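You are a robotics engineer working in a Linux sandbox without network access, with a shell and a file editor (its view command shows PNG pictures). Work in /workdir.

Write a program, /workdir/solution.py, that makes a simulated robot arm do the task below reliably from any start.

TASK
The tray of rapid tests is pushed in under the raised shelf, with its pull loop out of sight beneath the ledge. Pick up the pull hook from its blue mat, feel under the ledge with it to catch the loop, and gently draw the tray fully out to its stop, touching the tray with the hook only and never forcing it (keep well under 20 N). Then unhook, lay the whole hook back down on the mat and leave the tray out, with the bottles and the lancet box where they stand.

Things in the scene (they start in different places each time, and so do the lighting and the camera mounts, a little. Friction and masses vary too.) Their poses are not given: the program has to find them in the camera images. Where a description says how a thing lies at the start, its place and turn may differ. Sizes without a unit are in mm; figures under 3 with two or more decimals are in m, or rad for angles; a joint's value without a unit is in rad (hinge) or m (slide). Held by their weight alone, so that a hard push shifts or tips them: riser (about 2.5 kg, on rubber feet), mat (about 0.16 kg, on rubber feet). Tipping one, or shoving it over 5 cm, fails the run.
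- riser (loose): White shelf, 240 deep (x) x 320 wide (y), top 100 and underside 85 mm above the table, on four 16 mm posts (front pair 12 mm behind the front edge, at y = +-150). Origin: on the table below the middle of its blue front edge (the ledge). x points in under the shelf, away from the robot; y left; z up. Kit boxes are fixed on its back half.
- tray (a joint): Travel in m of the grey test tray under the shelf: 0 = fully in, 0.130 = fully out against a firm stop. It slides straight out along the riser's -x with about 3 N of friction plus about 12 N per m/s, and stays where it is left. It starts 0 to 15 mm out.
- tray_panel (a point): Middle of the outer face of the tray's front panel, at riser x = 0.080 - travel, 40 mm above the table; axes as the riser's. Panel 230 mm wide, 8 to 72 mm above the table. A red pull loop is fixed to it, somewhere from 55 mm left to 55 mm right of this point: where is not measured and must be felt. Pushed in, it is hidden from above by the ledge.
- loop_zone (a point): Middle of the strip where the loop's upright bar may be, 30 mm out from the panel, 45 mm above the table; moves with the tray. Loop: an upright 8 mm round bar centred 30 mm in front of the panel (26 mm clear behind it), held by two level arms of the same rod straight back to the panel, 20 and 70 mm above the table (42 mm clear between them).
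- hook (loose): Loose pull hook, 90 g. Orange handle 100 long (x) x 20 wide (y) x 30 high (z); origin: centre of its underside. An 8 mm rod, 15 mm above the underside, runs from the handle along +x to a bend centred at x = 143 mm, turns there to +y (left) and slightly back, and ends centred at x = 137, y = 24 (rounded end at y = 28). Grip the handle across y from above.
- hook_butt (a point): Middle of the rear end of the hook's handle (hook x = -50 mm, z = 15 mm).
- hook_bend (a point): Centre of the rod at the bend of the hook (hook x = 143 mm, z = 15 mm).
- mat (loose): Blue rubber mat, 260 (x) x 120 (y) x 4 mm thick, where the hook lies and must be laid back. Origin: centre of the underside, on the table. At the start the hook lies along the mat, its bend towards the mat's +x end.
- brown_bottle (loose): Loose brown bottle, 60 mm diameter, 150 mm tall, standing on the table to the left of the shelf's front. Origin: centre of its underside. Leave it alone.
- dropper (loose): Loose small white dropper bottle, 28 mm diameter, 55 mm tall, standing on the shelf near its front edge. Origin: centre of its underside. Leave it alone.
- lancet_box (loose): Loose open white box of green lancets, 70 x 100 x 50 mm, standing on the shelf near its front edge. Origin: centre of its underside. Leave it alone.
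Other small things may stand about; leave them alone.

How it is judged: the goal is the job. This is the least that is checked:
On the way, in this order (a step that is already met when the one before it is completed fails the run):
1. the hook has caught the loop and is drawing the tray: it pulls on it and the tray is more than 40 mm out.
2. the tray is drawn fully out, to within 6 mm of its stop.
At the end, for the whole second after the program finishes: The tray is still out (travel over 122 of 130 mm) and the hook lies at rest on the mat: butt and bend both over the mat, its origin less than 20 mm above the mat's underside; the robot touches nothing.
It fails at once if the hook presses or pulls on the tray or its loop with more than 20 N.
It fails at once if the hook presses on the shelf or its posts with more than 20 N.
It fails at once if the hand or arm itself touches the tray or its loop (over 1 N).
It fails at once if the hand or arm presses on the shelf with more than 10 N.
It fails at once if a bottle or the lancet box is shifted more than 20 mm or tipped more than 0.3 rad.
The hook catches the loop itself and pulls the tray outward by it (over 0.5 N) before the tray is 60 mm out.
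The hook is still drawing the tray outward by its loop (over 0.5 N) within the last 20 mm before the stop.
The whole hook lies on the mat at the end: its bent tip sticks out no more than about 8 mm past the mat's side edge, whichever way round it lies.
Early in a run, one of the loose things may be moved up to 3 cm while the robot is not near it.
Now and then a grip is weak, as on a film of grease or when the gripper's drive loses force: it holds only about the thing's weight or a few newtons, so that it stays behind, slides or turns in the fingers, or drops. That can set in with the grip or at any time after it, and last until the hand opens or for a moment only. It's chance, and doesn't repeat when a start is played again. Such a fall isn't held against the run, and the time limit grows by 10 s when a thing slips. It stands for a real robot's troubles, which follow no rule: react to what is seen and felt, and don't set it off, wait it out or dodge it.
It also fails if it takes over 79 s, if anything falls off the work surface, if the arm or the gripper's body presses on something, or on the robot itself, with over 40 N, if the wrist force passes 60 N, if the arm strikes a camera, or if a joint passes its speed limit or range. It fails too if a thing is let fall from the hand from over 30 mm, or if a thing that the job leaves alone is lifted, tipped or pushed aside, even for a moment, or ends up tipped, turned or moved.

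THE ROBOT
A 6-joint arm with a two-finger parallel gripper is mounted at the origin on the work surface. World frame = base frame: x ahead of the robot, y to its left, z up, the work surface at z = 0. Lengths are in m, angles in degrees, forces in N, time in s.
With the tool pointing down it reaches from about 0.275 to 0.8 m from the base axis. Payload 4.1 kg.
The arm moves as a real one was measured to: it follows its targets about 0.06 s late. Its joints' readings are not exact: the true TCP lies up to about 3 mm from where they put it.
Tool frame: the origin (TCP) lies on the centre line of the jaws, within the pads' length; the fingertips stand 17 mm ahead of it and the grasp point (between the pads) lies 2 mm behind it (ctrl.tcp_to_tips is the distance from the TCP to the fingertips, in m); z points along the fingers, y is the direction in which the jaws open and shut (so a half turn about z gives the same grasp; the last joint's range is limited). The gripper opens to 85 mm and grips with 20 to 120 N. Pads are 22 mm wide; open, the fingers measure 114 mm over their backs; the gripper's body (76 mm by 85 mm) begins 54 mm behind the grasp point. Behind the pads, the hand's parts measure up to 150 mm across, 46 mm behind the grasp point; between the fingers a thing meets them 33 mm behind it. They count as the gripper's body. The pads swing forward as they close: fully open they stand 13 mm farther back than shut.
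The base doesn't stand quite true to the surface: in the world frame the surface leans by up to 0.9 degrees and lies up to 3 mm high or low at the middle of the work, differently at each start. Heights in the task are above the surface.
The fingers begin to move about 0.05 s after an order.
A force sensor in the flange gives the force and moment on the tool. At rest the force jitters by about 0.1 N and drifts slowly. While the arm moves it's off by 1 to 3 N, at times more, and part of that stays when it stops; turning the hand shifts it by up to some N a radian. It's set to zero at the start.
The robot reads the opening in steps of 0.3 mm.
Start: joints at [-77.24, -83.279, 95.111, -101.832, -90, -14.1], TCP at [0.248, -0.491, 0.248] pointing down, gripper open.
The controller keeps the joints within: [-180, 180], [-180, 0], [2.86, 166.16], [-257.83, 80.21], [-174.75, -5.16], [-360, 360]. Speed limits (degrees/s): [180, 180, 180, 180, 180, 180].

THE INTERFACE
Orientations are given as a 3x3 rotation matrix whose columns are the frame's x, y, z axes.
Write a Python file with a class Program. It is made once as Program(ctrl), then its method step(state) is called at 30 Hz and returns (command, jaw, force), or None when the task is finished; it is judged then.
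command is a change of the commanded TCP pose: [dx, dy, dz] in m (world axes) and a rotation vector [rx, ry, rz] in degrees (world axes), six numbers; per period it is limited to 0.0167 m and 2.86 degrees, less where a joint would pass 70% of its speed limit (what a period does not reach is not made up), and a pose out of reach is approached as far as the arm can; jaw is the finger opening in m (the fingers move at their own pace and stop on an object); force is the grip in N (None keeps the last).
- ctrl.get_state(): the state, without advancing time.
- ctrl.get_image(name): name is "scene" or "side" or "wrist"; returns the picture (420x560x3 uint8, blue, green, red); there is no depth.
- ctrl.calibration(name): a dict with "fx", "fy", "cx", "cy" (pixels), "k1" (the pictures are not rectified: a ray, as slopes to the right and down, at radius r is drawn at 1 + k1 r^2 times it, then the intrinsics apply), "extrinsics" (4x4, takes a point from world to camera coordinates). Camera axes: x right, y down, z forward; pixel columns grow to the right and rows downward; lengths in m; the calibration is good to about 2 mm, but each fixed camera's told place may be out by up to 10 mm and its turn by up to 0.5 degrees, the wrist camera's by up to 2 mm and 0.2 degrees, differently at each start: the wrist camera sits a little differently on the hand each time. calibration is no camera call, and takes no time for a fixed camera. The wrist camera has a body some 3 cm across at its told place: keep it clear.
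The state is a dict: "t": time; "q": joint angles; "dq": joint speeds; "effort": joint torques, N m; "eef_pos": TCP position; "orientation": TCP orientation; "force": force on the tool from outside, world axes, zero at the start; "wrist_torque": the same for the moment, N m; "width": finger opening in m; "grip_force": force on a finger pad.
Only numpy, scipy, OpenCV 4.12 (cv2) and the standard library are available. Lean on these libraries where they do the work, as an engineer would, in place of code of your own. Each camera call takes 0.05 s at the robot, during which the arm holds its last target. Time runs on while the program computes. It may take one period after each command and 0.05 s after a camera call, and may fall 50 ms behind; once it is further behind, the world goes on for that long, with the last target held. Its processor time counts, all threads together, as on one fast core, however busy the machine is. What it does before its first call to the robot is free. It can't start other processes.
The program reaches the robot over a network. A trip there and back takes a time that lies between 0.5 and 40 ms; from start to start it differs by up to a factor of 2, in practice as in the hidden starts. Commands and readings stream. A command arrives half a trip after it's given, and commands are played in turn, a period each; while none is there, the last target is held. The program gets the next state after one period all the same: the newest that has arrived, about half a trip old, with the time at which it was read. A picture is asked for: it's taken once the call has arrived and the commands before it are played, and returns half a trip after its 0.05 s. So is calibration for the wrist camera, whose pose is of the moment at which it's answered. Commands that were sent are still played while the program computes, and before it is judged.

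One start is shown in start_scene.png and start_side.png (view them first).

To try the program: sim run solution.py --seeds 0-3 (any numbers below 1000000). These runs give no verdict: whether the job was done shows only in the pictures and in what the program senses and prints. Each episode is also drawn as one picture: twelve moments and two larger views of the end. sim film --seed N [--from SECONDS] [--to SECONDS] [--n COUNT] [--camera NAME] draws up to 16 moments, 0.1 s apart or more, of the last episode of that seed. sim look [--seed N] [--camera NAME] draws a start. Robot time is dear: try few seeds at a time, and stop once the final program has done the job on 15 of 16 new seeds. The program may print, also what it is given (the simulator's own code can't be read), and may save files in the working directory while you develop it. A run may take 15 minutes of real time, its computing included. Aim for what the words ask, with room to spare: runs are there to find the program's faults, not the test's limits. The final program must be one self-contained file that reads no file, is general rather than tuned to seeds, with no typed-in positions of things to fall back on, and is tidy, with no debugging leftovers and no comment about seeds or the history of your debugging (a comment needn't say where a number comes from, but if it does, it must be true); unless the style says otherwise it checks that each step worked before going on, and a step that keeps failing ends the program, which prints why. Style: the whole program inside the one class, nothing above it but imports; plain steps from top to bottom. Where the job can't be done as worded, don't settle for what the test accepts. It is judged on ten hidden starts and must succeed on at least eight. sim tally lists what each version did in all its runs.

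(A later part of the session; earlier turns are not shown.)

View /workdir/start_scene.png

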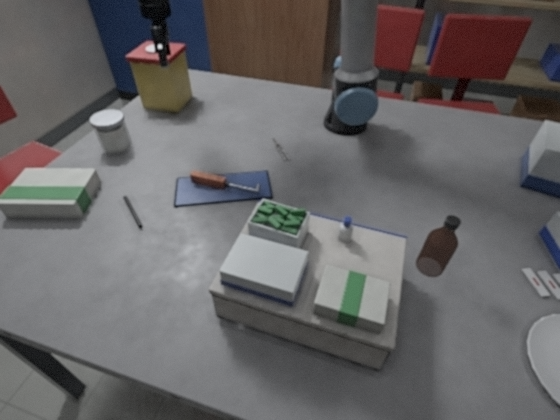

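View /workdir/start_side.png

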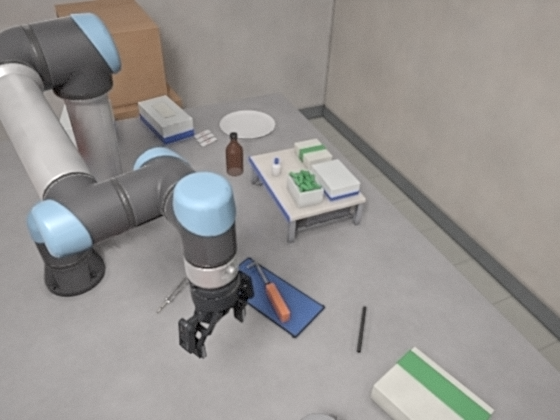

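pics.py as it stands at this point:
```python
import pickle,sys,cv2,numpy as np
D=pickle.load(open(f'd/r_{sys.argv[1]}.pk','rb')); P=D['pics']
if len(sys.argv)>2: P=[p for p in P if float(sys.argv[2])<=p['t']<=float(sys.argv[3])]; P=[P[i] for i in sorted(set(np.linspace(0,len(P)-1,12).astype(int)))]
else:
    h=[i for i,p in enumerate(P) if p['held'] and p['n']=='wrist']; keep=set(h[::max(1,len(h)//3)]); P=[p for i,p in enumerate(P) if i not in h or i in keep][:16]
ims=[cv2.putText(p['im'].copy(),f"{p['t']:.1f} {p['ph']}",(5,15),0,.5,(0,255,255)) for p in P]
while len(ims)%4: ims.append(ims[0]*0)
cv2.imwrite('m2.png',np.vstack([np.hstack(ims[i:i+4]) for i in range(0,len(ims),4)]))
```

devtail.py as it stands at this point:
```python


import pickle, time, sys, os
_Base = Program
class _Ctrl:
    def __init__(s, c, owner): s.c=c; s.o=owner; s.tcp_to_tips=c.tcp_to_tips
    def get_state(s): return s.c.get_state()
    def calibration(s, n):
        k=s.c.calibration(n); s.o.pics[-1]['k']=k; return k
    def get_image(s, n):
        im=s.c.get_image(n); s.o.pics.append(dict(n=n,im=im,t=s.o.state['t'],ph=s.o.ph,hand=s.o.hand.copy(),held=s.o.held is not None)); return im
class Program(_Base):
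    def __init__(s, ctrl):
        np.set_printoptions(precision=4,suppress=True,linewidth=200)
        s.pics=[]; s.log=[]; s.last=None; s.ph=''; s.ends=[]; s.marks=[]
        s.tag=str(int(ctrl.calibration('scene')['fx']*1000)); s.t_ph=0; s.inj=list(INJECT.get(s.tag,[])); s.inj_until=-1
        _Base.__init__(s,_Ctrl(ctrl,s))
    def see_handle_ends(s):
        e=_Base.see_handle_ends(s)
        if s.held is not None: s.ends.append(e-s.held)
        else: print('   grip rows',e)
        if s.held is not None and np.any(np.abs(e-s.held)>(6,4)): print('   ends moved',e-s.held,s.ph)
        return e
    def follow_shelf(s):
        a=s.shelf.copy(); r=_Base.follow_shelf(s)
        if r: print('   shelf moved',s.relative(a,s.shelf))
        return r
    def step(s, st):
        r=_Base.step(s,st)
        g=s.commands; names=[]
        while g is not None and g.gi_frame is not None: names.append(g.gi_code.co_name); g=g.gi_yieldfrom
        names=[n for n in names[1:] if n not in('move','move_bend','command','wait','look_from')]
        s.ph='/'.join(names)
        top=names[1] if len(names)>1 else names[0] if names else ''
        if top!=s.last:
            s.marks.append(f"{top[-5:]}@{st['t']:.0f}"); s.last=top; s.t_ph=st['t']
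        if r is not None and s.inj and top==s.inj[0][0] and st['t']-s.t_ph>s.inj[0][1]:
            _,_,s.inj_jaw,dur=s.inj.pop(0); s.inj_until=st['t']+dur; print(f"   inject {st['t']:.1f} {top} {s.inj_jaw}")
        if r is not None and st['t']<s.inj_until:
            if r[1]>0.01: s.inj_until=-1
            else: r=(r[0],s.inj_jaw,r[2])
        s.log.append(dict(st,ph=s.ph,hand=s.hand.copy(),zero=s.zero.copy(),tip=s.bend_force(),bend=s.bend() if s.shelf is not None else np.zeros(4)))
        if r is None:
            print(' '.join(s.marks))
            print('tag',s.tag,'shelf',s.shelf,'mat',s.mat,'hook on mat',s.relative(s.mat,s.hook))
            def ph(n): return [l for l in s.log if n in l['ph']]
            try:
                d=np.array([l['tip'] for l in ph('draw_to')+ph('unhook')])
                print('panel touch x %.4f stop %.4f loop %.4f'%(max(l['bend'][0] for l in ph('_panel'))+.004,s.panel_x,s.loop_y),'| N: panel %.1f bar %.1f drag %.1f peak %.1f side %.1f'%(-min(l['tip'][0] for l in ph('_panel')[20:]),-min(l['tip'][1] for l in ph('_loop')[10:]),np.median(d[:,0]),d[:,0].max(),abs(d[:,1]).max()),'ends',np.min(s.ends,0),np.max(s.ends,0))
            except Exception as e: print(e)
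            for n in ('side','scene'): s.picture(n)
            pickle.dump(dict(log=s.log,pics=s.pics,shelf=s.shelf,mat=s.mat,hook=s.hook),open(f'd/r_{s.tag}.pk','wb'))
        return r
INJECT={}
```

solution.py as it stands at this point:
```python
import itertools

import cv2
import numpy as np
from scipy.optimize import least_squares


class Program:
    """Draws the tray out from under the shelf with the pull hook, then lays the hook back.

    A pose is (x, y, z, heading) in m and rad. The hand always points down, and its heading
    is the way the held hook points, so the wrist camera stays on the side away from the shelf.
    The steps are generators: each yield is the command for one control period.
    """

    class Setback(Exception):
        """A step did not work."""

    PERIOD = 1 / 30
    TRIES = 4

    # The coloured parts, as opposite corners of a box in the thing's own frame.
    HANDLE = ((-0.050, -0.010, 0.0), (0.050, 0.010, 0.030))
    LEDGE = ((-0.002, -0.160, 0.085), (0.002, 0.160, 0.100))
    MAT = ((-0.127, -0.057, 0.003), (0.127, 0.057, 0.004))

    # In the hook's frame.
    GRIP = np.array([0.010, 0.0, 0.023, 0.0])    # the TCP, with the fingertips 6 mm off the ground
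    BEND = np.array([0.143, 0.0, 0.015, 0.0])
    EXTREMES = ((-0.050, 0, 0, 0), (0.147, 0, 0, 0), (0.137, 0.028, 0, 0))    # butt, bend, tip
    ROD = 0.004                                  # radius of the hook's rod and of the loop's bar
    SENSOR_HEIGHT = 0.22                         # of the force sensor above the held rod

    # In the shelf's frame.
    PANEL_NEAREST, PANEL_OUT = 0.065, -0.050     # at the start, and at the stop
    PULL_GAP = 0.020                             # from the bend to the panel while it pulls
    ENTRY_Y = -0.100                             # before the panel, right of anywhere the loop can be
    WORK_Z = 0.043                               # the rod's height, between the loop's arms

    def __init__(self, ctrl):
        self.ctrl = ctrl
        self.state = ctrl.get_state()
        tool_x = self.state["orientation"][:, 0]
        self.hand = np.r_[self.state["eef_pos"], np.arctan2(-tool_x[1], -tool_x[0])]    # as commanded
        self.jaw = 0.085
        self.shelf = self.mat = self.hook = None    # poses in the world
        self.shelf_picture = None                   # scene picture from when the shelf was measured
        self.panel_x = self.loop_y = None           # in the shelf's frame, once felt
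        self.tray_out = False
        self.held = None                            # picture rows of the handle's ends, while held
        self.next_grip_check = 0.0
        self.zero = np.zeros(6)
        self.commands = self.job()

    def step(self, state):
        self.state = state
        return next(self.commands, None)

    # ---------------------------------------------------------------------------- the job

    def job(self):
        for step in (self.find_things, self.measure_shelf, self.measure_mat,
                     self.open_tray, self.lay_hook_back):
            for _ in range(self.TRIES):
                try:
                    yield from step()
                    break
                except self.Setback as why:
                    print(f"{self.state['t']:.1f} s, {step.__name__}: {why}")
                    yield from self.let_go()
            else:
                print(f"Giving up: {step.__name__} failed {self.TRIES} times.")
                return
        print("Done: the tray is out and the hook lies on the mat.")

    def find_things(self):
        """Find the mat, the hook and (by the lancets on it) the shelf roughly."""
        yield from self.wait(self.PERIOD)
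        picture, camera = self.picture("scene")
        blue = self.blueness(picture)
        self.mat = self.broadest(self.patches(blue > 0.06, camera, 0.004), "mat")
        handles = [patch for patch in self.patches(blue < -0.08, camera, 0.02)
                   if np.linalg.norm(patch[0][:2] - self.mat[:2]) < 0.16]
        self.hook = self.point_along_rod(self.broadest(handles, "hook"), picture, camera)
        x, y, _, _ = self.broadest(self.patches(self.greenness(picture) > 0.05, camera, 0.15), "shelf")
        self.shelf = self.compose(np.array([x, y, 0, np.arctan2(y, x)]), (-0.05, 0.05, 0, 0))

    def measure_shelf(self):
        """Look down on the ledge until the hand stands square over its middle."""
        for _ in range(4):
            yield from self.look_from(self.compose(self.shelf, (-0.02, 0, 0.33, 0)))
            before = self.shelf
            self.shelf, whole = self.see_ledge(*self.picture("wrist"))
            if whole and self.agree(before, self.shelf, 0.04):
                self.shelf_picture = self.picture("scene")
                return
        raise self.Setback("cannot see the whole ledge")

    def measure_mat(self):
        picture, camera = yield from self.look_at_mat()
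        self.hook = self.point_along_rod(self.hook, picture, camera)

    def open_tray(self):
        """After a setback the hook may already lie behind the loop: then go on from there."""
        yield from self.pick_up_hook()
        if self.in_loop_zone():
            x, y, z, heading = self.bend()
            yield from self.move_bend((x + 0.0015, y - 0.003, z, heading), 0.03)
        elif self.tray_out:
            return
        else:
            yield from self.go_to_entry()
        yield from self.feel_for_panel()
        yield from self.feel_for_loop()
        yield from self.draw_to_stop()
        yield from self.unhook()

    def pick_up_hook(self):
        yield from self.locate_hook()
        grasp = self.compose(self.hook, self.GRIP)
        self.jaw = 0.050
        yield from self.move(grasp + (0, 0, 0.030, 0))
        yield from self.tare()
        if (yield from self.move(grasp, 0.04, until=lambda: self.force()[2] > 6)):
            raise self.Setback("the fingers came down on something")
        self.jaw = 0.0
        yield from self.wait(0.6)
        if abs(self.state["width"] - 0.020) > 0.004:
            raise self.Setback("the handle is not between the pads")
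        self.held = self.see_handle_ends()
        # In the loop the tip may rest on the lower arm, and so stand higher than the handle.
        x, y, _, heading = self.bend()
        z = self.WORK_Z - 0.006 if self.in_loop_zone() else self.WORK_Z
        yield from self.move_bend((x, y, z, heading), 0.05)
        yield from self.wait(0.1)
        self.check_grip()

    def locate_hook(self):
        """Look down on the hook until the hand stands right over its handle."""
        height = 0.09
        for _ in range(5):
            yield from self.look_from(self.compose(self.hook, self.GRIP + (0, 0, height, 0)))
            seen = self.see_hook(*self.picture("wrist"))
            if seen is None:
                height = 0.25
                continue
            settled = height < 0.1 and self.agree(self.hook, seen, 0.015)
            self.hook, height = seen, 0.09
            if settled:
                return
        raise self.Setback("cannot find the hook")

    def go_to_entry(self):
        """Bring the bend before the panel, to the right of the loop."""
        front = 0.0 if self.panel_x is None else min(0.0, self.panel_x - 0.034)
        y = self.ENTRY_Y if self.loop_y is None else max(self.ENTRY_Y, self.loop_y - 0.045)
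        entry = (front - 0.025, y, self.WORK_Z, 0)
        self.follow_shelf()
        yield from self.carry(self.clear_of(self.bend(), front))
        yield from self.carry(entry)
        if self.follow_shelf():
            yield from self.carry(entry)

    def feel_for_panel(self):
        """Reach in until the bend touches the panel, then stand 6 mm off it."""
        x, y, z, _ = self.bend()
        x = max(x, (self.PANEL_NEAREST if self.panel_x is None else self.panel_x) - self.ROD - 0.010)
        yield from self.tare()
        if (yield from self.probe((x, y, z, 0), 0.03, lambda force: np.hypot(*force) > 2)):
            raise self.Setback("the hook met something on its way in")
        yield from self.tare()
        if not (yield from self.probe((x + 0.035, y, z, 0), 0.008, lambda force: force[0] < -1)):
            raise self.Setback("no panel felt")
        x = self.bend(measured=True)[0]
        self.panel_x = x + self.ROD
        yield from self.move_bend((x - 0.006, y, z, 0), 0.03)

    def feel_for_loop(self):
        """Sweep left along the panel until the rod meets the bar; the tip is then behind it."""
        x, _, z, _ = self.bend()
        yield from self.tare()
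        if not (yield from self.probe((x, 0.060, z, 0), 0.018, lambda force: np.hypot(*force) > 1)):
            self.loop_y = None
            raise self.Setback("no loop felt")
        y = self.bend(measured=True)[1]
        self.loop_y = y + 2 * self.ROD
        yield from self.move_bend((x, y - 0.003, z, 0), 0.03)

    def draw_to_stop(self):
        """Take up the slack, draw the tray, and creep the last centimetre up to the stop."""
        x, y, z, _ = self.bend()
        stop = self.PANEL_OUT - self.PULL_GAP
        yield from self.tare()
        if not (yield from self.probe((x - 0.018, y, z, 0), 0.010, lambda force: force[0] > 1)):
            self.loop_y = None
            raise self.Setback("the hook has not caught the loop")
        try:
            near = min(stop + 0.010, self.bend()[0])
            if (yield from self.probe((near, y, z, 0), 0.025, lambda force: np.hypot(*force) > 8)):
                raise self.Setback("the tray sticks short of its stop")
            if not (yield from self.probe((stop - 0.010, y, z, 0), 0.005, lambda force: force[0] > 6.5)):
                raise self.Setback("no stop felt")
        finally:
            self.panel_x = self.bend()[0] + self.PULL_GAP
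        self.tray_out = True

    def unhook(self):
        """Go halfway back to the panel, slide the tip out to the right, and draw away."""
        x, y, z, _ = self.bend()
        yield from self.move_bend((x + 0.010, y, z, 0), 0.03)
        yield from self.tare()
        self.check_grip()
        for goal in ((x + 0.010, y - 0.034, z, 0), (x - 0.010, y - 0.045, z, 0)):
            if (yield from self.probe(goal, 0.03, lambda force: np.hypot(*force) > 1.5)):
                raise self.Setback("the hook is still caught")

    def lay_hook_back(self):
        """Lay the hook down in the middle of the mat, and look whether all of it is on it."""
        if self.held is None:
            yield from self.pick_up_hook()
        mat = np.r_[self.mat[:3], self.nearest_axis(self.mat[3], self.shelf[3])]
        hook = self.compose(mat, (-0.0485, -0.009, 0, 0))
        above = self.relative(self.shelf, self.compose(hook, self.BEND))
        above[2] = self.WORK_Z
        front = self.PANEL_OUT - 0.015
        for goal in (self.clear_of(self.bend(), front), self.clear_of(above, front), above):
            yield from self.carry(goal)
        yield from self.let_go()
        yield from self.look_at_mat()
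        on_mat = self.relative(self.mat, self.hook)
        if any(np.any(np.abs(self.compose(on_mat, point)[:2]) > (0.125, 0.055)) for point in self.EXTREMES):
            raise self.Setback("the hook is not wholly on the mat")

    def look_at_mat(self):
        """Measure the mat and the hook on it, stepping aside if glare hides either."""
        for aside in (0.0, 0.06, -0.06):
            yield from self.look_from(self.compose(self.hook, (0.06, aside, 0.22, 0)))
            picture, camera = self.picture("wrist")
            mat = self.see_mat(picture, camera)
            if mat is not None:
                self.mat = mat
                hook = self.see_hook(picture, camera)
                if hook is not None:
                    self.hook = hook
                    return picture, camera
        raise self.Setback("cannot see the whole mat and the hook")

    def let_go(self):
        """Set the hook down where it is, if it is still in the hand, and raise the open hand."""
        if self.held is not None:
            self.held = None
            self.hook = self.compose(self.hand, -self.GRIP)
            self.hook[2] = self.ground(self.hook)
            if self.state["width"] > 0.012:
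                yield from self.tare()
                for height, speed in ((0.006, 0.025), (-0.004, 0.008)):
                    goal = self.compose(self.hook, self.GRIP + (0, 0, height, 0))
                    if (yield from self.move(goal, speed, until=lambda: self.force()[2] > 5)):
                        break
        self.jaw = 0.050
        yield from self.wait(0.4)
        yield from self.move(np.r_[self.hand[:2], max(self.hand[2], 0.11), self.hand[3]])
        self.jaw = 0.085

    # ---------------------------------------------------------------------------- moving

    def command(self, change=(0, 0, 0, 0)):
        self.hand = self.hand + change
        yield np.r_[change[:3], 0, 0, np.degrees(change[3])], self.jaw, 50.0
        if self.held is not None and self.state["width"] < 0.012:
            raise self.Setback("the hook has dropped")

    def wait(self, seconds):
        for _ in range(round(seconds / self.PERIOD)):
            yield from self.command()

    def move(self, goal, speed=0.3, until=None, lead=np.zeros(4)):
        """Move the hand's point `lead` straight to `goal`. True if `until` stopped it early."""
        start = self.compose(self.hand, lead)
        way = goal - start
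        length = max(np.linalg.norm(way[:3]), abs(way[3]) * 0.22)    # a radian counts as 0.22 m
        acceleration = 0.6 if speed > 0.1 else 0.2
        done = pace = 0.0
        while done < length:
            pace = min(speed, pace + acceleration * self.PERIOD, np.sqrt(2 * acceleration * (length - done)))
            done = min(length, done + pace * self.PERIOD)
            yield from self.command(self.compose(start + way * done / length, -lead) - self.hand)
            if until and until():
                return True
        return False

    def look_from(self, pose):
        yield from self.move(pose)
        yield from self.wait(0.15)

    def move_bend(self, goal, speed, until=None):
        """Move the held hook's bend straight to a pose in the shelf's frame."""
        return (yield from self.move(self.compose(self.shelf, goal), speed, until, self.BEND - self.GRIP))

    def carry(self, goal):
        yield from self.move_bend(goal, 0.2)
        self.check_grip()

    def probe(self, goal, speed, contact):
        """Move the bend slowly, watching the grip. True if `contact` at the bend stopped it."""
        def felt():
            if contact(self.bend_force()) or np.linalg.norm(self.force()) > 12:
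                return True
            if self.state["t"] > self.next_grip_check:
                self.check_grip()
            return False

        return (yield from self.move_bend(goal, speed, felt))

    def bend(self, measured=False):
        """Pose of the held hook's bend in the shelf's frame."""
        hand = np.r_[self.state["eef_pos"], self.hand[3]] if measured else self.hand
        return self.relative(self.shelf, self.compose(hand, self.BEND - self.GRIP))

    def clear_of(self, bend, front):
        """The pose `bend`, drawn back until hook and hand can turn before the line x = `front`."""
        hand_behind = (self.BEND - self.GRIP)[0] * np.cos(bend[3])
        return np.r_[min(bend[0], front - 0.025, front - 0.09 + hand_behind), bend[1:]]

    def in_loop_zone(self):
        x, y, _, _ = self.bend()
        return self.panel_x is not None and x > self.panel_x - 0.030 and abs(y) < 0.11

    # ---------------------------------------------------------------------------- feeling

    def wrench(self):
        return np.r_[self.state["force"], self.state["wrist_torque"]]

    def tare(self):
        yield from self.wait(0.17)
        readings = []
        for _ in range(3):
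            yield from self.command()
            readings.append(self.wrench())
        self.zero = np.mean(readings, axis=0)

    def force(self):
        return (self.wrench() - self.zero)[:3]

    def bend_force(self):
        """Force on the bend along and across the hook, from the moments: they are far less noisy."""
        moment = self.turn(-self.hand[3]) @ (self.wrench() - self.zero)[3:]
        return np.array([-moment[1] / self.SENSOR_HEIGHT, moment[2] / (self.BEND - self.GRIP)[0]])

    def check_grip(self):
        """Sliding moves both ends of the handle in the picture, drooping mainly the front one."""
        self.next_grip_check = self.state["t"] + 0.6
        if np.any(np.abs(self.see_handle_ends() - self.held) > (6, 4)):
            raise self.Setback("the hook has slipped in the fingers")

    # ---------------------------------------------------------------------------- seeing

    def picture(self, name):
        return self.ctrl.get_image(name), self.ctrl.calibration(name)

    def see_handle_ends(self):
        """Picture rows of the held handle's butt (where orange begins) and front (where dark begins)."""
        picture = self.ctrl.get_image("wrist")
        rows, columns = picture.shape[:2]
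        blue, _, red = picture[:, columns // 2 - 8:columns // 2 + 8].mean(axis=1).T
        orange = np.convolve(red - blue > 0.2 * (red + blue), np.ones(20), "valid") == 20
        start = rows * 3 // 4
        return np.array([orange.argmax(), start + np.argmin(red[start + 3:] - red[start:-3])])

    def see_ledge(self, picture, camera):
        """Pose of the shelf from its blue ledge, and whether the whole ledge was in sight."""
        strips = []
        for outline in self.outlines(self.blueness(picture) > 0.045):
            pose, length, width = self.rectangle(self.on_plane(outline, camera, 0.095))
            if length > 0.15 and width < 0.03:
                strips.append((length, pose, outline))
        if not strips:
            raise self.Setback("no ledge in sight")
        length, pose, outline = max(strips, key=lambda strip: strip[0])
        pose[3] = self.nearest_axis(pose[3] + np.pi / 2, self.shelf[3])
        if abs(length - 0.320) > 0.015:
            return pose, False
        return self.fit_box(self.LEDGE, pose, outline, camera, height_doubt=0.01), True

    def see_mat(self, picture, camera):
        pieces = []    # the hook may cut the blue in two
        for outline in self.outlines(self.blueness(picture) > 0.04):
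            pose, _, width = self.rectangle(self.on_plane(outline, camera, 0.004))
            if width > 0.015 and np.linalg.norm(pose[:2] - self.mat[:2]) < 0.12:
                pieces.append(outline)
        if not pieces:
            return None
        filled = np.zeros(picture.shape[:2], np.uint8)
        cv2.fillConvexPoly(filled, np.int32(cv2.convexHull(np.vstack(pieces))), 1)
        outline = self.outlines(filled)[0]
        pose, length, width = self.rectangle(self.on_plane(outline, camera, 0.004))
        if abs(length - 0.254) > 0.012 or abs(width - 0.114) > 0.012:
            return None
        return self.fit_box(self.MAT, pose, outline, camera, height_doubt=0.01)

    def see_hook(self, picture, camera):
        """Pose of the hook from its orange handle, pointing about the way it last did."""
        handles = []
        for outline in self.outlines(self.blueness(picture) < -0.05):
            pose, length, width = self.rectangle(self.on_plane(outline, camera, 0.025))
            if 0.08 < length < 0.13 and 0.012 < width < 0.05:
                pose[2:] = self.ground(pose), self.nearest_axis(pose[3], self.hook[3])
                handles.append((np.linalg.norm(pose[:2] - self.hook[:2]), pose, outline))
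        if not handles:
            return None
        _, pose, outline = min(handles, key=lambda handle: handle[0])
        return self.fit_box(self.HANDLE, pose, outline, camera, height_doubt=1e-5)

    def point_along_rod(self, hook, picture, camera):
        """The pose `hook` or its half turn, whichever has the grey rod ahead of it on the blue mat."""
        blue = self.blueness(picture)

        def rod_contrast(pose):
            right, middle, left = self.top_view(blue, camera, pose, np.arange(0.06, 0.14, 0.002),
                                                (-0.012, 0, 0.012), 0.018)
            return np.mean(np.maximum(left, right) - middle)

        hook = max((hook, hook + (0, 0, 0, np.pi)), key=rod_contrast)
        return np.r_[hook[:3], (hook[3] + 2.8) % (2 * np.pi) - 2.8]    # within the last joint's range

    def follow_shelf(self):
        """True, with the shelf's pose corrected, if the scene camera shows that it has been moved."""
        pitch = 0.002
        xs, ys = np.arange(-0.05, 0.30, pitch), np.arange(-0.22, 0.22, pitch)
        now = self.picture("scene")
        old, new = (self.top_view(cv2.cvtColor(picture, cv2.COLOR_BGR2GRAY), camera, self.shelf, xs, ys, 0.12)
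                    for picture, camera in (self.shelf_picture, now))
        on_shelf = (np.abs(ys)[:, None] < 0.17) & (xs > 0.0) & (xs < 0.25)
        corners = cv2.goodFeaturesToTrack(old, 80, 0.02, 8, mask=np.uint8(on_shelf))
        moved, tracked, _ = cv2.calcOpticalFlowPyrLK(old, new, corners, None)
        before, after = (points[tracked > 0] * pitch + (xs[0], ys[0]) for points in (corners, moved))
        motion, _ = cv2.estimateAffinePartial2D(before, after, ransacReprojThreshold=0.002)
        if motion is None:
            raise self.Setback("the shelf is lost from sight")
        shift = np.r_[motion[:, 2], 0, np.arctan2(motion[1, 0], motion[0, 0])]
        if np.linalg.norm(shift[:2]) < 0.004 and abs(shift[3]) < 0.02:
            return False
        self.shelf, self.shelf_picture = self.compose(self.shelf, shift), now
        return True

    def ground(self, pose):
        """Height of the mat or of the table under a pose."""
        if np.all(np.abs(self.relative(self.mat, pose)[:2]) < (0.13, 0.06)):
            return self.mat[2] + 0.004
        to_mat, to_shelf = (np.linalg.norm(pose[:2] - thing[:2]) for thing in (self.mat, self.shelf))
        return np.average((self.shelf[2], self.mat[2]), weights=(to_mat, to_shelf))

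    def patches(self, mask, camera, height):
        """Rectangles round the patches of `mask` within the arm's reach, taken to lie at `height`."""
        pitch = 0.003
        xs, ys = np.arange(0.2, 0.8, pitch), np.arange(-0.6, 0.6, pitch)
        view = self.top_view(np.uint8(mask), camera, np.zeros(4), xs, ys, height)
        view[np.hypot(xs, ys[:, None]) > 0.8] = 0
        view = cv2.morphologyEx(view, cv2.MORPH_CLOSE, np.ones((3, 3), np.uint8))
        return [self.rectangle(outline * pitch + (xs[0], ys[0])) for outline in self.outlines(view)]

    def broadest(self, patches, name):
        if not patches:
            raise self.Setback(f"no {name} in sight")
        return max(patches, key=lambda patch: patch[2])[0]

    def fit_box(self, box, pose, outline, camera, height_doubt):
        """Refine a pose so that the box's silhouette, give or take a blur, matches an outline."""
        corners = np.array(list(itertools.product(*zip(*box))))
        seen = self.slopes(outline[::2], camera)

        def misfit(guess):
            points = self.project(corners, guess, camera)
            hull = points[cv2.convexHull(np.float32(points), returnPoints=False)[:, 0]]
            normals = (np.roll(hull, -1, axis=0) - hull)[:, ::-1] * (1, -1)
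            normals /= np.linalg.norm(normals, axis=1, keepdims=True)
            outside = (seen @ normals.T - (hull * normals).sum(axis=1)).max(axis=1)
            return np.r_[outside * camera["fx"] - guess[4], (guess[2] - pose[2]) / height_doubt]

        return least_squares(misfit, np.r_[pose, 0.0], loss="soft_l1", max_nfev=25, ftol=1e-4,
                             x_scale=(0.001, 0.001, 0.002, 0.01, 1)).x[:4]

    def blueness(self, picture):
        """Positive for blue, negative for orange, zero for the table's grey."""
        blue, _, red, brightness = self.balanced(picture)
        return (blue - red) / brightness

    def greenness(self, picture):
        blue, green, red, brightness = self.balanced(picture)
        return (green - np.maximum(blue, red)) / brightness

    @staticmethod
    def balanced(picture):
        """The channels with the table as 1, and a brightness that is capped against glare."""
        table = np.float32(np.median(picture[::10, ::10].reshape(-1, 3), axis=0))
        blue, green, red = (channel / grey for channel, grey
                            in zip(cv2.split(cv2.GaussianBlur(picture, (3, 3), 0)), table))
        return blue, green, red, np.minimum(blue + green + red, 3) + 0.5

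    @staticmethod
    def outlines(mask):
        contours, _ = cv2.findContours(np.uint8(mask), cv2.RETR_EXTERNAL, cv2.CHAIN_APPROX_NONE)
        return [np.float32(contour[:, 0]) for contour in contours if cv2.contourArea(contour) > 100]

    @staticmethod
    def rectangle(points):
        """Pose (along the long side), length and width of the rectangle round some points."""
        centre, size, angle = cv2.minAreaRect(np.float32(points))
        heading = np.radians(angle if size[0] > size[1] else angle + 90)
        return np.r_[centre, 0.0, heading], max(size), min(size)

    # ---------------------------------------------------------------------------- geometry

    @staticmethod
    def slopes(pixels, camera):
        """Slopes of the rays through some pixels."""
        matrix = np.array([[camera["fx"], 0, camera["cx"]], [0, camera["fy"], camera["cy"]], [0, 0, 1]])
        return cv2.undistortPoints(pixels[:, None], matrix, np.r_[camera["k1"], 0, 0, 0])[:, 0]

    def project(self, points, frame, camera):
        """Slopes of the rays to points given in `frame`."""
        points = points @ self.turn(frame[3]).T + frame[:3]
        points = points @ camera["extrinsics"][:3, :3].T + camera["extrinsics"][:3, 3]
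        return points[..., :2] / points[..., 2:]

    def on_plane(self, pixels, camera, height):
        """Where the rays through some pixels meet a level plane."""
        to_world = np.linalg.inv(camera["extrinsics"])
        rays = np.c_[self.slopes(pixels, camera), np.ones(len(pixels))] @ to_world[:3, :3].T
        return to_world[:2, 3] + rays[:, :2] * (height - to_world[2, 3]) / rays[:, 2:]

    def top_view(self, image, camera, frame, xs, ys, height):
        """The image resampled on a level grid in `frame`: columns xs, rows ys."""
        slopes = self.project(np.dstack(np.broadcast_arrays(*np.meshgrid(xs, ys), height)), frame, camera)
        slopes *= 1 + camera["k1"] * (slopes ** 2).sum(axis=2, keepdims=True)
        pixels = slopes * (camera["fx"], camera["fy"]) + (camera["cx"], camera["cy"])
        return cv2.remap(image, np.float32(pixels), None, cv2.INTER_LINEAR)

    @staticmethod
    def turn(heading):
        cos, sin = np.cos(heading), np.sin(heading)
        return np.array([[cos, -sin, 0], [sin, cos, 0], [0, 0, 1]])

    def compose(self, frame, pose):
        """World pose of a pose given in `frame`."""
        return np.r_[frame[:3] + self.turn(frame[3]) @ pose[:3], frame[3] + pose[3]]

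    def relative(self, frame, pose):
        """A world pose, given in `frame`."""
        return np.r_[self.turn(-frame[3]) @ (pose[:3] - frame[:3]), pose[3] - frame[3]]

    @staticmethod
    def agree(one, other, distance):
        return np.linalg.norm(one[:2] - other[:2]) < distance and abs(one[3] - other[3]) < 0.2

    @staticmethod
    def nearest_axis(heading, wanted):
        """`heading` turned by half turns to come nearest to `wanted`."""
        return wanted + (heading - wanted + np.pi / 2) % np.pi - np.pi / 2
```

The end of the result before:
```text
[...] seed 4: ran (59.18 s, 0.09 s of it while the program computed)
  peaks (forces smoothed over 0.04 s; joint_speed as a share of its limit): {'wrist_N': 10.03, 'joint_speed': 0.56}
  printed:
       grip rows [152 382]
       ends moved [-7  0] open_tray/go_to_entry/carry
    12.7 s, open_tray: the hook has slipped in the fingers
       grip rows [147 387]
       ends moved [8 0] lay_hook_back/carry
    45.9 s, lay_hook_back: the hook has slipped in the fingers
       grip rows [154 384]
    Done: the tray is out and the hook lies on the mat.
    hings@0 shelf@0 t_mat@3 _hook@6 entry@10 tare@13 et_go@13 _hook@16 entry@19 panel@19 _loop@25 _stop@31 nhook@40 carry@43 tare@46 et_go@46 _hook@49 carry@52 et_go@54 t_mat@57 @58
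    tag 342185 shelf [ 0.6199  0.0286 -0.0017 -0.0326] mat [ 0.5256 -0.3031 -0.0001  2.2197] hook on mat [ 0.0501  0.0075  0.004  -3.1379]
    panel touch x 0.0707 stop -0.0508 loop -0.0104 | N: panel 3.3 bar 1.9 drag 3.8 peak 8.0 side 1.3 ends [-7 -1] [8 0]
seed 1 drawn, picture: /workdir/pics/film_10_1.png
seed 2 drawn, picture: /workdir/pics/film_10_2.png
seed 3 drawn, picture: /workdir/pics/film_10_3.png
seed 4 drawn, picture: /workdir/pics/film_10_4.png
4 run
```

```bash
cd /workdir; mv d/r_342185.pk d/r_s4.pk; sed -i "s/s.tag=str(int(ctrl.calibration('scene')\['fx'\]\*1000))/s.tag=str(int(abs(ctrl.calibration('scene')['extrinsics'][:3,3]).sum()*1e7)%100000)/" devtail.py
cat > held.py <<'E'
import pickle,sys,cv2,numpy as np
rows=[]
for tag in sys.argv[1:]:
    D=pickle.load(open(f'd/r_{tag}.pk','rb')); P=[p for p in D['pics'] if p['n']=='wrist' and 'k' not in p]
    Q=[p for p in P if 'probe' not in p['ph']]; pr=[p for p in P if 'probe' in p['ph']]; Q=sorted(Q+pr[::8],key=lambda p:p['t'])
    Q=[Q[i] for i in np.linspace(0,len(Q)-1,12).round().astype(int)]
    rows.append(np.hstack([cv2.putText(cv2.resize(p['im'][120:,240:320],None,fx=2,fy=2,interpolation=cv2.INTER_CUBIC),f"{p['t']:.1f}",(5,15),0,.5,(0,255,255)) for p in Q]))
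cv2.imwrite('m2.png',np.vstack(rows))
E
cat solution.py devtail.py > dev.py; sim run dev.py --seeds 2-3 | grep -v drawn; python3 held.py $(ls -t d | head -3 | sed 's/r_//;s/.pk//')
```

View /workdir/m2.png

```text
seed 2: ran (70.45 s, 0.1 s of it while the program computed)
  peaks (forces smoothed over 0.04 s; joint_speed as a share of its limit): {'wrist_N': 13.25, 'joint_speed': 0.54}
  printed:
       grip rows [152 400]
       ends moved [  1 -18] open_tray/go_to_entry/carry
    11.5 s, open_tray: the hook has slipped in the fingers
       grip rows [149 400]
       ends moved [  2 -11] open_tray/pick_up_hook
    17.8 s, open_tray: the hook has slipped in the fingers
       grip rows [149 400]
       ends moved [  1 -13] open_tray/go_to_entry/carry
    27.8 s, open_tray: the hook has slipped in the fingers
       grip rows [152 383]
    Done: the tray is out and the hook lies on the mat.
    hings@0 shelf@0 t_mat@4 _hook@6 entry@10 tare@11 et_go@12 _hook@14 tare@18 et_go@18 _hook@21 entry@25 tare@28 et_go@28 _hook@31 entry@34 panel@35 _loop@41 _stop@49 nhook@58 carry@61 et_go@65 t_mat@68 @69
    tag 74537 shelf [ 0.6037  0.0435  0.0003 -0.3793] mat [ 0.494  -0.2866 -0.0052  2.2716] hook on mat [ 0.0522  0.0089  0.004  -3.1374]
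    panel touch x 0.0723 stop -0.0503 loop 0.0278 | N: panel 3.5 bar 4.3 drag 3.5 peak 8.2 side 0.7 ends [ -5 -18] [2 0]
seed 3: ran (55.73 s, 0.07 s of it while the program computed)
  peaks (forces smoothed over 0.04 s; joint_speed as a share of its limit): {'wrist_N': 7.01, 'joint_speed': 0.49}
  printed:
       grip rows [151 384]
       ends moved [ 0 14] open_tray/draw_to_stop/probe
    32.6 s, open_tray: the hook has slipped in the fingers
       grip rows [149 392]
    Done: the tray is out and the hook lies on the mat.
    hings@0 shelf@0 t_mat@4 _hook@5 entry@10 panel@12 _loop@19 _stop@25 tare@33 et_go@33 _hook@35 _tray@38 panel@39 _loop@41 _stop@42 nhook@45 carry@48 et_go@50 t_mat@53 @54
    tag 29016 shelf [ 0.5889  0.0614 -0.0004  0.2896] mat [ 0.4572 -0.2451 -0.0057  2.0015] hook on mat [ 0.0475  0.0112  0.004  -3.1528]
    panel touch x 0.0816 stop -0.0482 loop -0.0025 | N: panel 3.4 bar 4.0 drag 3.2 peak 7.7 side 0.9 ends [0 0] [ 2 14]
2 run
```

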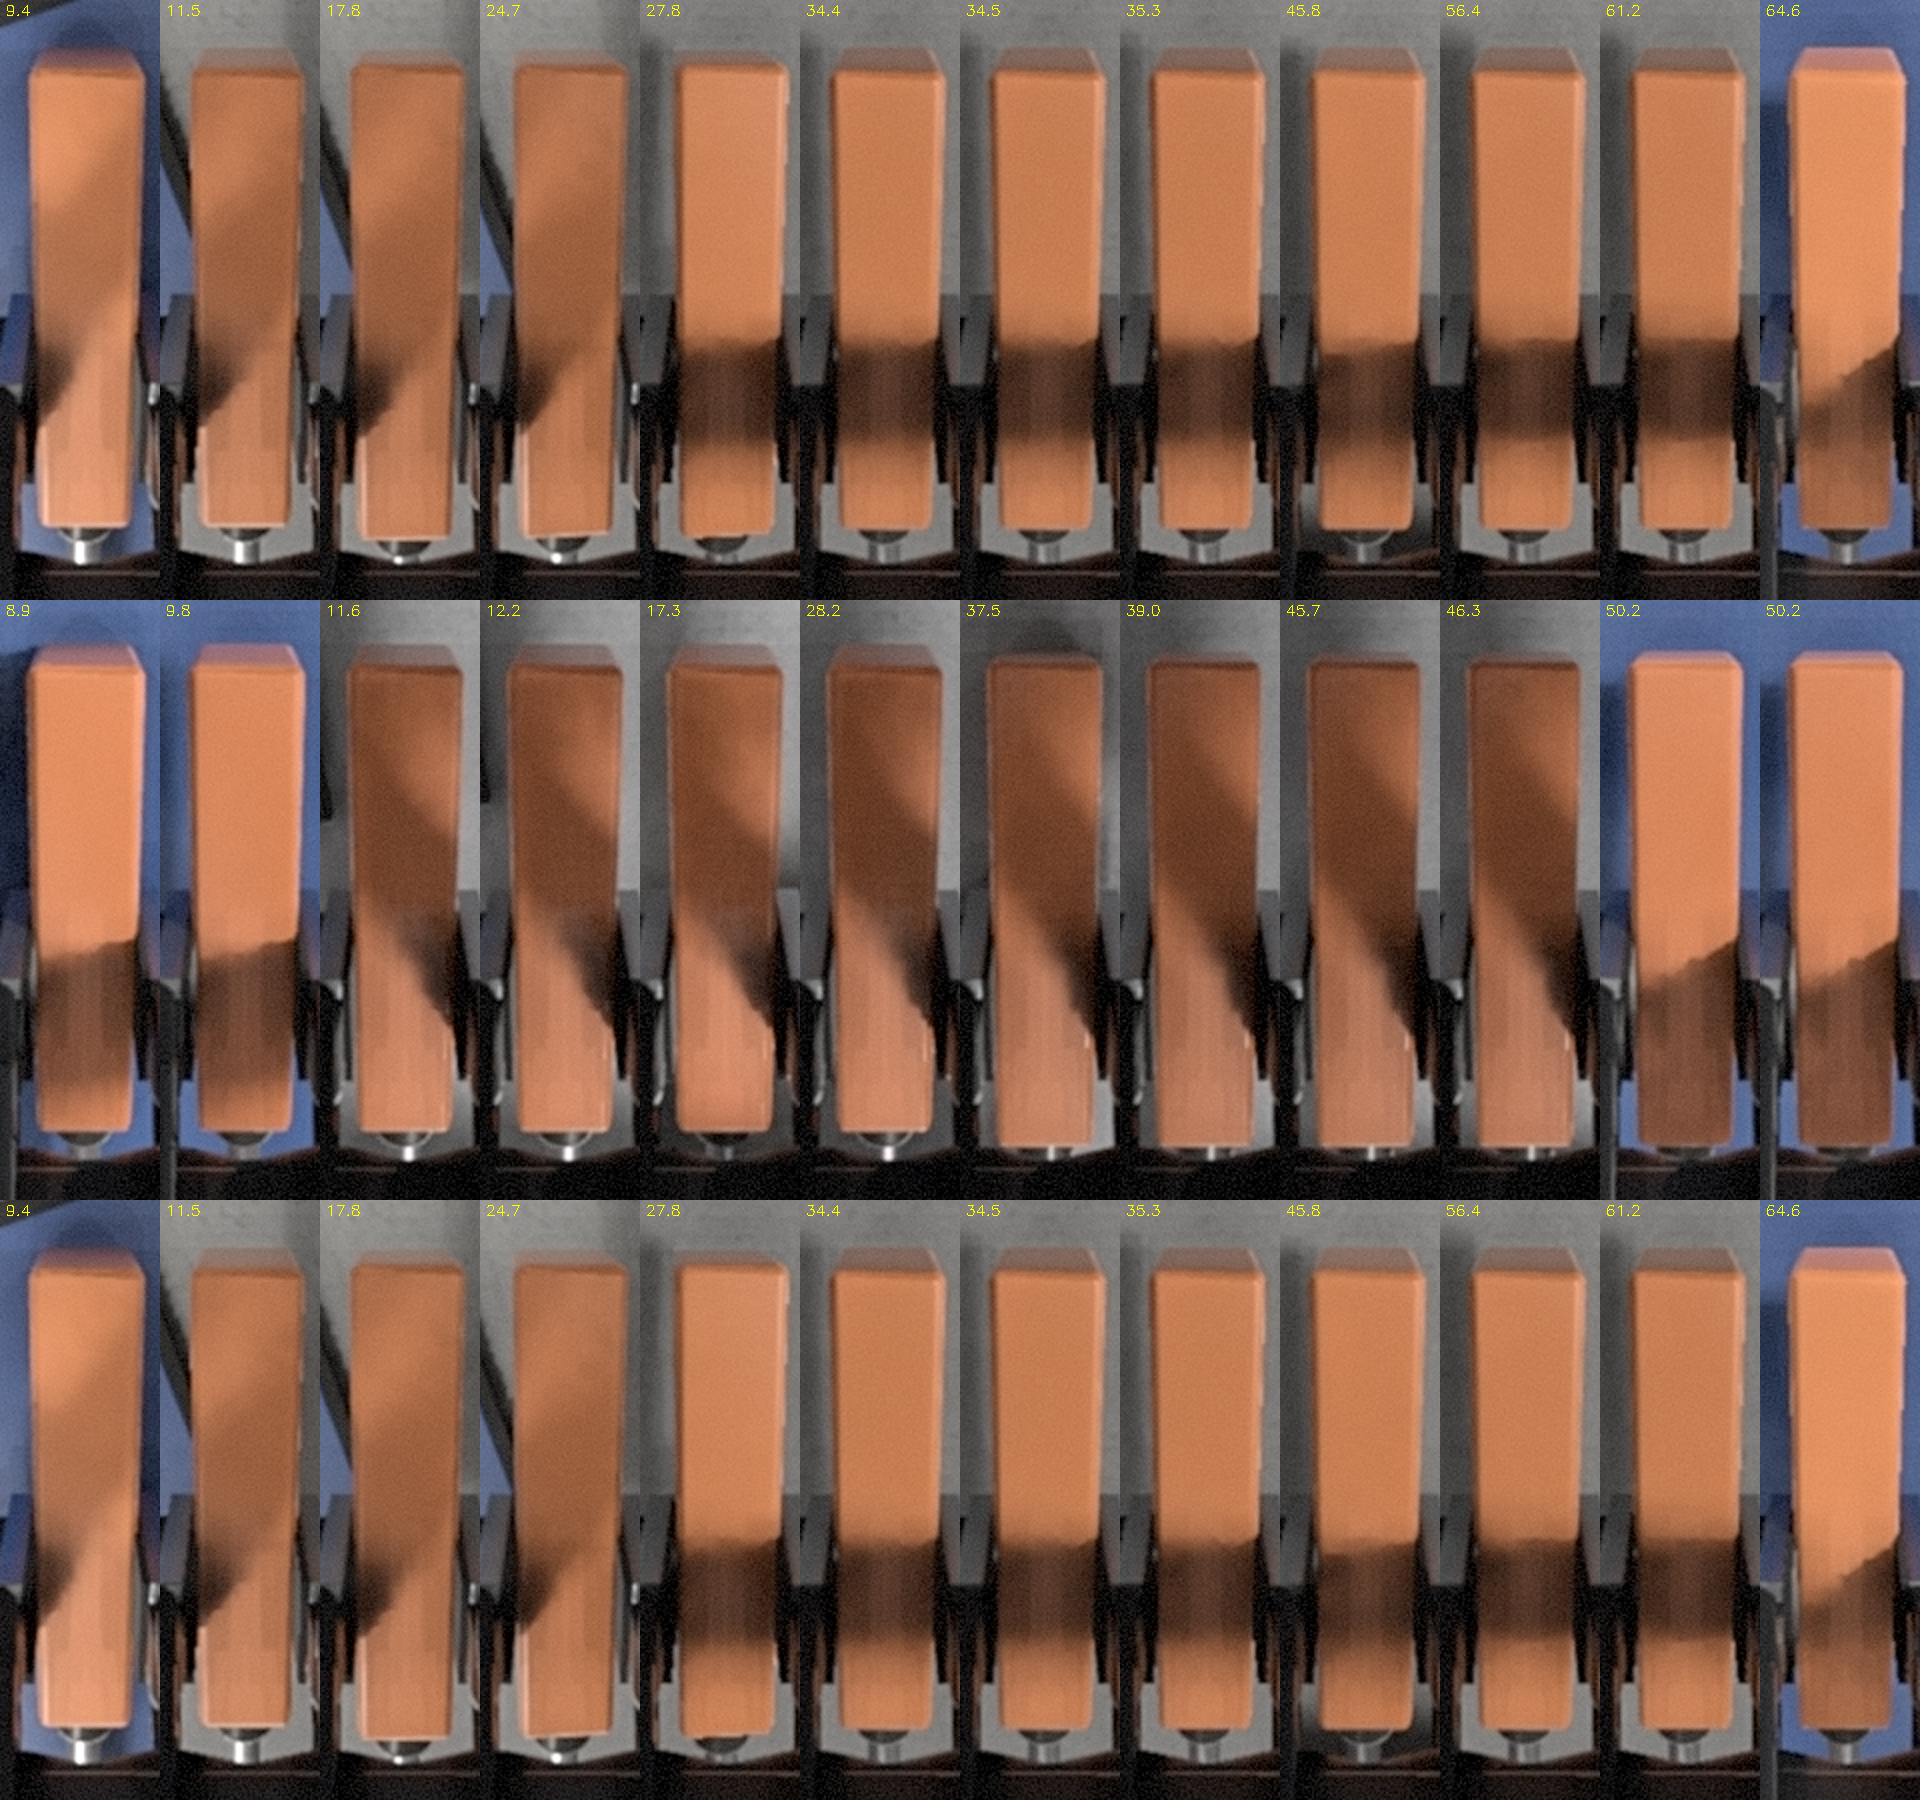

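```bash
cd /workdir; python3 - <<'E'
s=open('solution.py').read()
a=s.index("    def see_handle_ends"); b=s.index("    def see_ledge")
s=s[:a]+'''    def see_handle_ends(self):
        """Rows of the wrist picture at which the held handle's orange begins and ends."""
        picture = self.ctrl.get_image("wrist")
        rows, columns = picture.shape[:2]
        blue, _, red = picture[:, columns // 2 - 12:columns // 2 + 12].mean(axis=1).T
        orange = np.clip((red - blue) / (red + blue + 100), 0, 0.16)    # clipped, so shadows show no edge
        rise = orange[4:] - orange[:-4]
        front = rows * 3 // 4
        return np.array([np.argmax(rise[:front]), front + np.argmin(rise[front:])])

'''+s[b:]
s=s.replace("> (6, 4)","> (14, 4)")
open('solution.py','w').write(s)
E
sed -i 's/>(6,4)/>(14,4)/' devtail.py
cat > off3.py <<'E'
import pickle,glob,numpy as np,sys
from solution import Program
P=Program.__new__(Program)
class C:
    def get_image(s,n): return s.im
P.ctrl=C()
for f in sorted(glob.glob('d/r_*')):
    D=pickle.load(open(f,'rb')); out=[]
    for p in D['pics']:
        if p['n']=='wrist' and 'k' not in p:
            P.ctrl.im=p['im']; e=P.see_handle_ends()
            if not p['held']: out.append([e])
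            else: out[-1].append(e)
    print(f,' | '.join(f"{o[0]} {np.min(o,0)-o[0]} {np.max(o,0)-o[0]}" for o in out))
E
python3 off3.py
```

```text
d/r_29016.pk [142 385] [-2  0] [6 2] | [147 392] [-1 -1] [0 0]
d/r_74537.pk [144 382] [-2  0] [5 0] | [142 389] [0 0] [6 0] | [142 388] [ 0 -1] [6 1] | [141 385] [ 0 -1] [2 0]
d/r_s4.pk [144 382] [-2  0] [5 0] | [142 389] [0 0] [6 0] | [142 388] [ 0 -1] [6 1] | [141 385] [ 0 -1] [2 0]
```

```bash
cd /workdir; rm d/r_s4.pk; cat solution.py devtail.py > dev.py; sim run dev.py --seeds 4-11 | grep -v drawn
```

```text
seed 4: ran (44.68 s, 0.12 s of it while the program computed)
  peaks (forces smoothed over 0.04 s; joint_speed as a share of its limit): {'wrist_N': 8.23, 'joint_speed': 0.56}
  printed:
       grip rows [148 383]
    Done: the tray is out and the hook lies on the mat.
    hings@0 shelf@0 t_mat@3 _hook@6 entry@10 panel@13 _loop@19 _stop@25 nhook@33 carry@36 et_go@39 t_mat@42 @43
    tag 23492 shelf [ 0.6199  0.0286 -0.0017 -0.0326] mat [ 0.5252 -0.3027 -0.0017  2.2192] hook on mat [ 0.0506  0.0076  0.004  -3.1407]
    panel touch x 0.0720 stop -0.0497 loop -0.0104 | N: panel 3.1 bar 2.1 drag 3.7 peak 7.8 side 1.4 ends [-9 -1] [1 0]
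seed 5: stopped at 8.50 s: the force at the wrist passed 60 N (8.5 s)
  peaks (forces smoothed over 0.04 s; joint_speed as a share of its limit): {'wrist_N': 69.2, 'joint_speed': 0.47}
seed 6: ran (60.46 s, 0.17 s of it while the program computed)
  peaks (forces smoothed over 0.04 s; joint_speed as a share of its limit): {'wrist_N': 17.92, 'joint_speed': 0.49}
  printed:
       grip rows [143 386]
       ends moved [11  6] open_tray/draw_to_stop/probe
    26.3 s, open_tray: the hook has slipped in the fingers
       grip rows [142 395]
       ends moved [ -5 -21] open_tray/pick_up_hook
    32.0 s, open_tray: the hook has slipped in the fingers
       grip rows [142 396]
    Done: the tray is out and the hook lies on the mat.
    hings@0 shelf@0 t_mat@4 _hook@5 entry@10 panel@11 _loop@17 _stop@24 tare@26 et_go@27 _hook@29 tare@32 et_go@32 _hook@34 _tray@37 panel@38 _loop@41 _stop@42 nhook@49 carry@53 et_go@55 t_mat@58 @59
    tag 39759 shelf [ 0.6637 -0.0032  0.0023  0.2649] mat [ 0.564  -0.223   0.0003  2.0063] hook on mat [ 0.0484  0.01    0.004  -3.1388]
    panel touch x 0.0659 stop -0.0492 loop 0.0171 | N: panel 3.1 bar 3.7 drag 3.6 peak 7.8 side 1.2 ends [ -5 -21] [11  6]
seed 7: ran (46.28 s, 0.07 s of it while the program computed)
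  peaks (forces smoothed over 0.04 s; joint_speed as a share of its limit): {'wrist_N': 15.89, 'joint_speed': 0.54}
  printed:
       grip rows [149 387]
    Done: the tray is out and the hook lies on the mat.
    hings@0 shelf@0 t_mat@3 _hook@5 entry@9 panel@11 _loop@18 _stop@27 nhook@36 carry@39 et_go@41 t_mat@44 @45
    tag 18647 shelf [ 0.6297 -0.0159  0.0005  0.0418] mat [ 0.4796 -0.1875 -0.0019  2.1809] hook on mat [ 0.0498  0.0114  0.004  -3.1412]
    panel touch x 0.0779 stop -0.0490 loop 0.0437 | N: panel 3.1 bar 3.2 drag 3.5 peak 8.5 side 1.0 ends [-11  -1] [0 1]
seed 8: ran (44.28 s, 0.12 s of it while the program computed)
  peaks (forces smoothed over 0.04 s; joint_speed as a share of its limit): {'wrist_N': 8.21, 'joint_speed': 0.54}
  printed:
       grip rows [148 384]
    Done: the tray is out and the hook lies on the mat.
    hings@0 shelf@0 t_mat@4 _hook@6 entry@10 panel@14 _loop@19 _stop@25 nhook@34 carry@37 et_go@39 t_mat@42 @43
    tag 54329 shelf [ 0.634   0.0526 -0.0028  0.0099] mat [ 0.4941 -0.2409 -0.0018  2.1823] hook on mat [ 0.0527  0.008   0.004  -3.138 ]
    panel touch x 0.0688 stop -0.0495 loop -0.0085 | N: panel 3.3 bar 3.5 drag 3.6 peak 8.0 side 1.3 ends [-8 -1] [0 1]
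seed 9: ran (47.29 s, 0.07 s of it while the program computed)
  peaks (forces smoothed over 0.04 s; joint_speed as a share of its limit): {'wrist_N': 13.56, 'joint_speed': 0.47}
  printed:
       grip rows [143 388]
    Done: the tray is out and the hook lies on the mat.
    hings@0 shelf@0 t_mat@3 _hook@5 entry@9 panel@12 _loop@18 _stop@27 nhook@35 carry@38 et_go@42 t_mat@45 @46
    tag 76872 shelf [ 0.5816  0.1378 -0.0015 -0.0119] mat [ 0.4984 -0.2391 -0.0028  2.163 ] hook on mat [ 0.05    0.0099  0.004  -3.1441]
    panel touch x 0.0704 stop -0.0493 loop 0.0473 | N: panel 2.9 bar 3.2 drag 3.7 peak 7.6 side 1.2 ends [-2 -1] [0 1]
seed 10: ran (42.05 s, 0.06 s of it while the program computed)
  peaks (forces smoothed over 0.04 s; joint_speed as a share of its limit): {'wrist_N': 13.58, 'joint_speed': 0.57}
  printed:
       grip rows [143 389]
    Done: the tray is out and the hook lies on the mat.
    hings@0 shelf@0 t_mat@3 _hook@4 entry@9 panel@11 _loop@18 _stop@22 nhook@31 carry@34 et_go@36 t_mat@40 @40
    tag 65348 shelf [ 0.5898 -0.0393 -0.0011 -0.3071] mat [ 0.4358 -0.3309 -0.0042  2.4244] hook on mat [ 0.0519  0.0133  0.004  -3.14  ]
    panel touch x 0.0734 stop -0.0503 loop -0.0355 | N: panel 3.1 bar 3.5 drag 3.9 peak 8.3 side 1.2 ends [-2 -1] [0 0]
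seed 11: ran (50.82 s, 0.07 s of it while the program computed)
  peaks (forces smoothed over 0.04 s; joint_speed as a share of its limit): {'wrist_N': 15.59, 'joint_speed': 0.49}
  printed:
       grip rows [147 385]
    Done: the tray is out and the hook lies on the mat.
    hings@0 shelf@0 t_mat@4 _hook@6 entry@10 panel@13 _loop@21 _stop@30 nhook@39 carry@42 et_go@45 t_mat@48 @49
    tag 96551 shelf [ 0.5663  0.1409 -0.0046 -0.035 ] mat [ 0.4467 -0.3128 -0.0041  2.2555] hook on mat [ 0.0505  0.0105  0.004  -3.1434]
    panel touch x 0.0808 stop -0.0478 loop 0.0485 | N: panel 3.1 bar 3.4 drag 3.4 peak 8.4 side 1.1 ends [-11  -1] [0 0]
8 run
```

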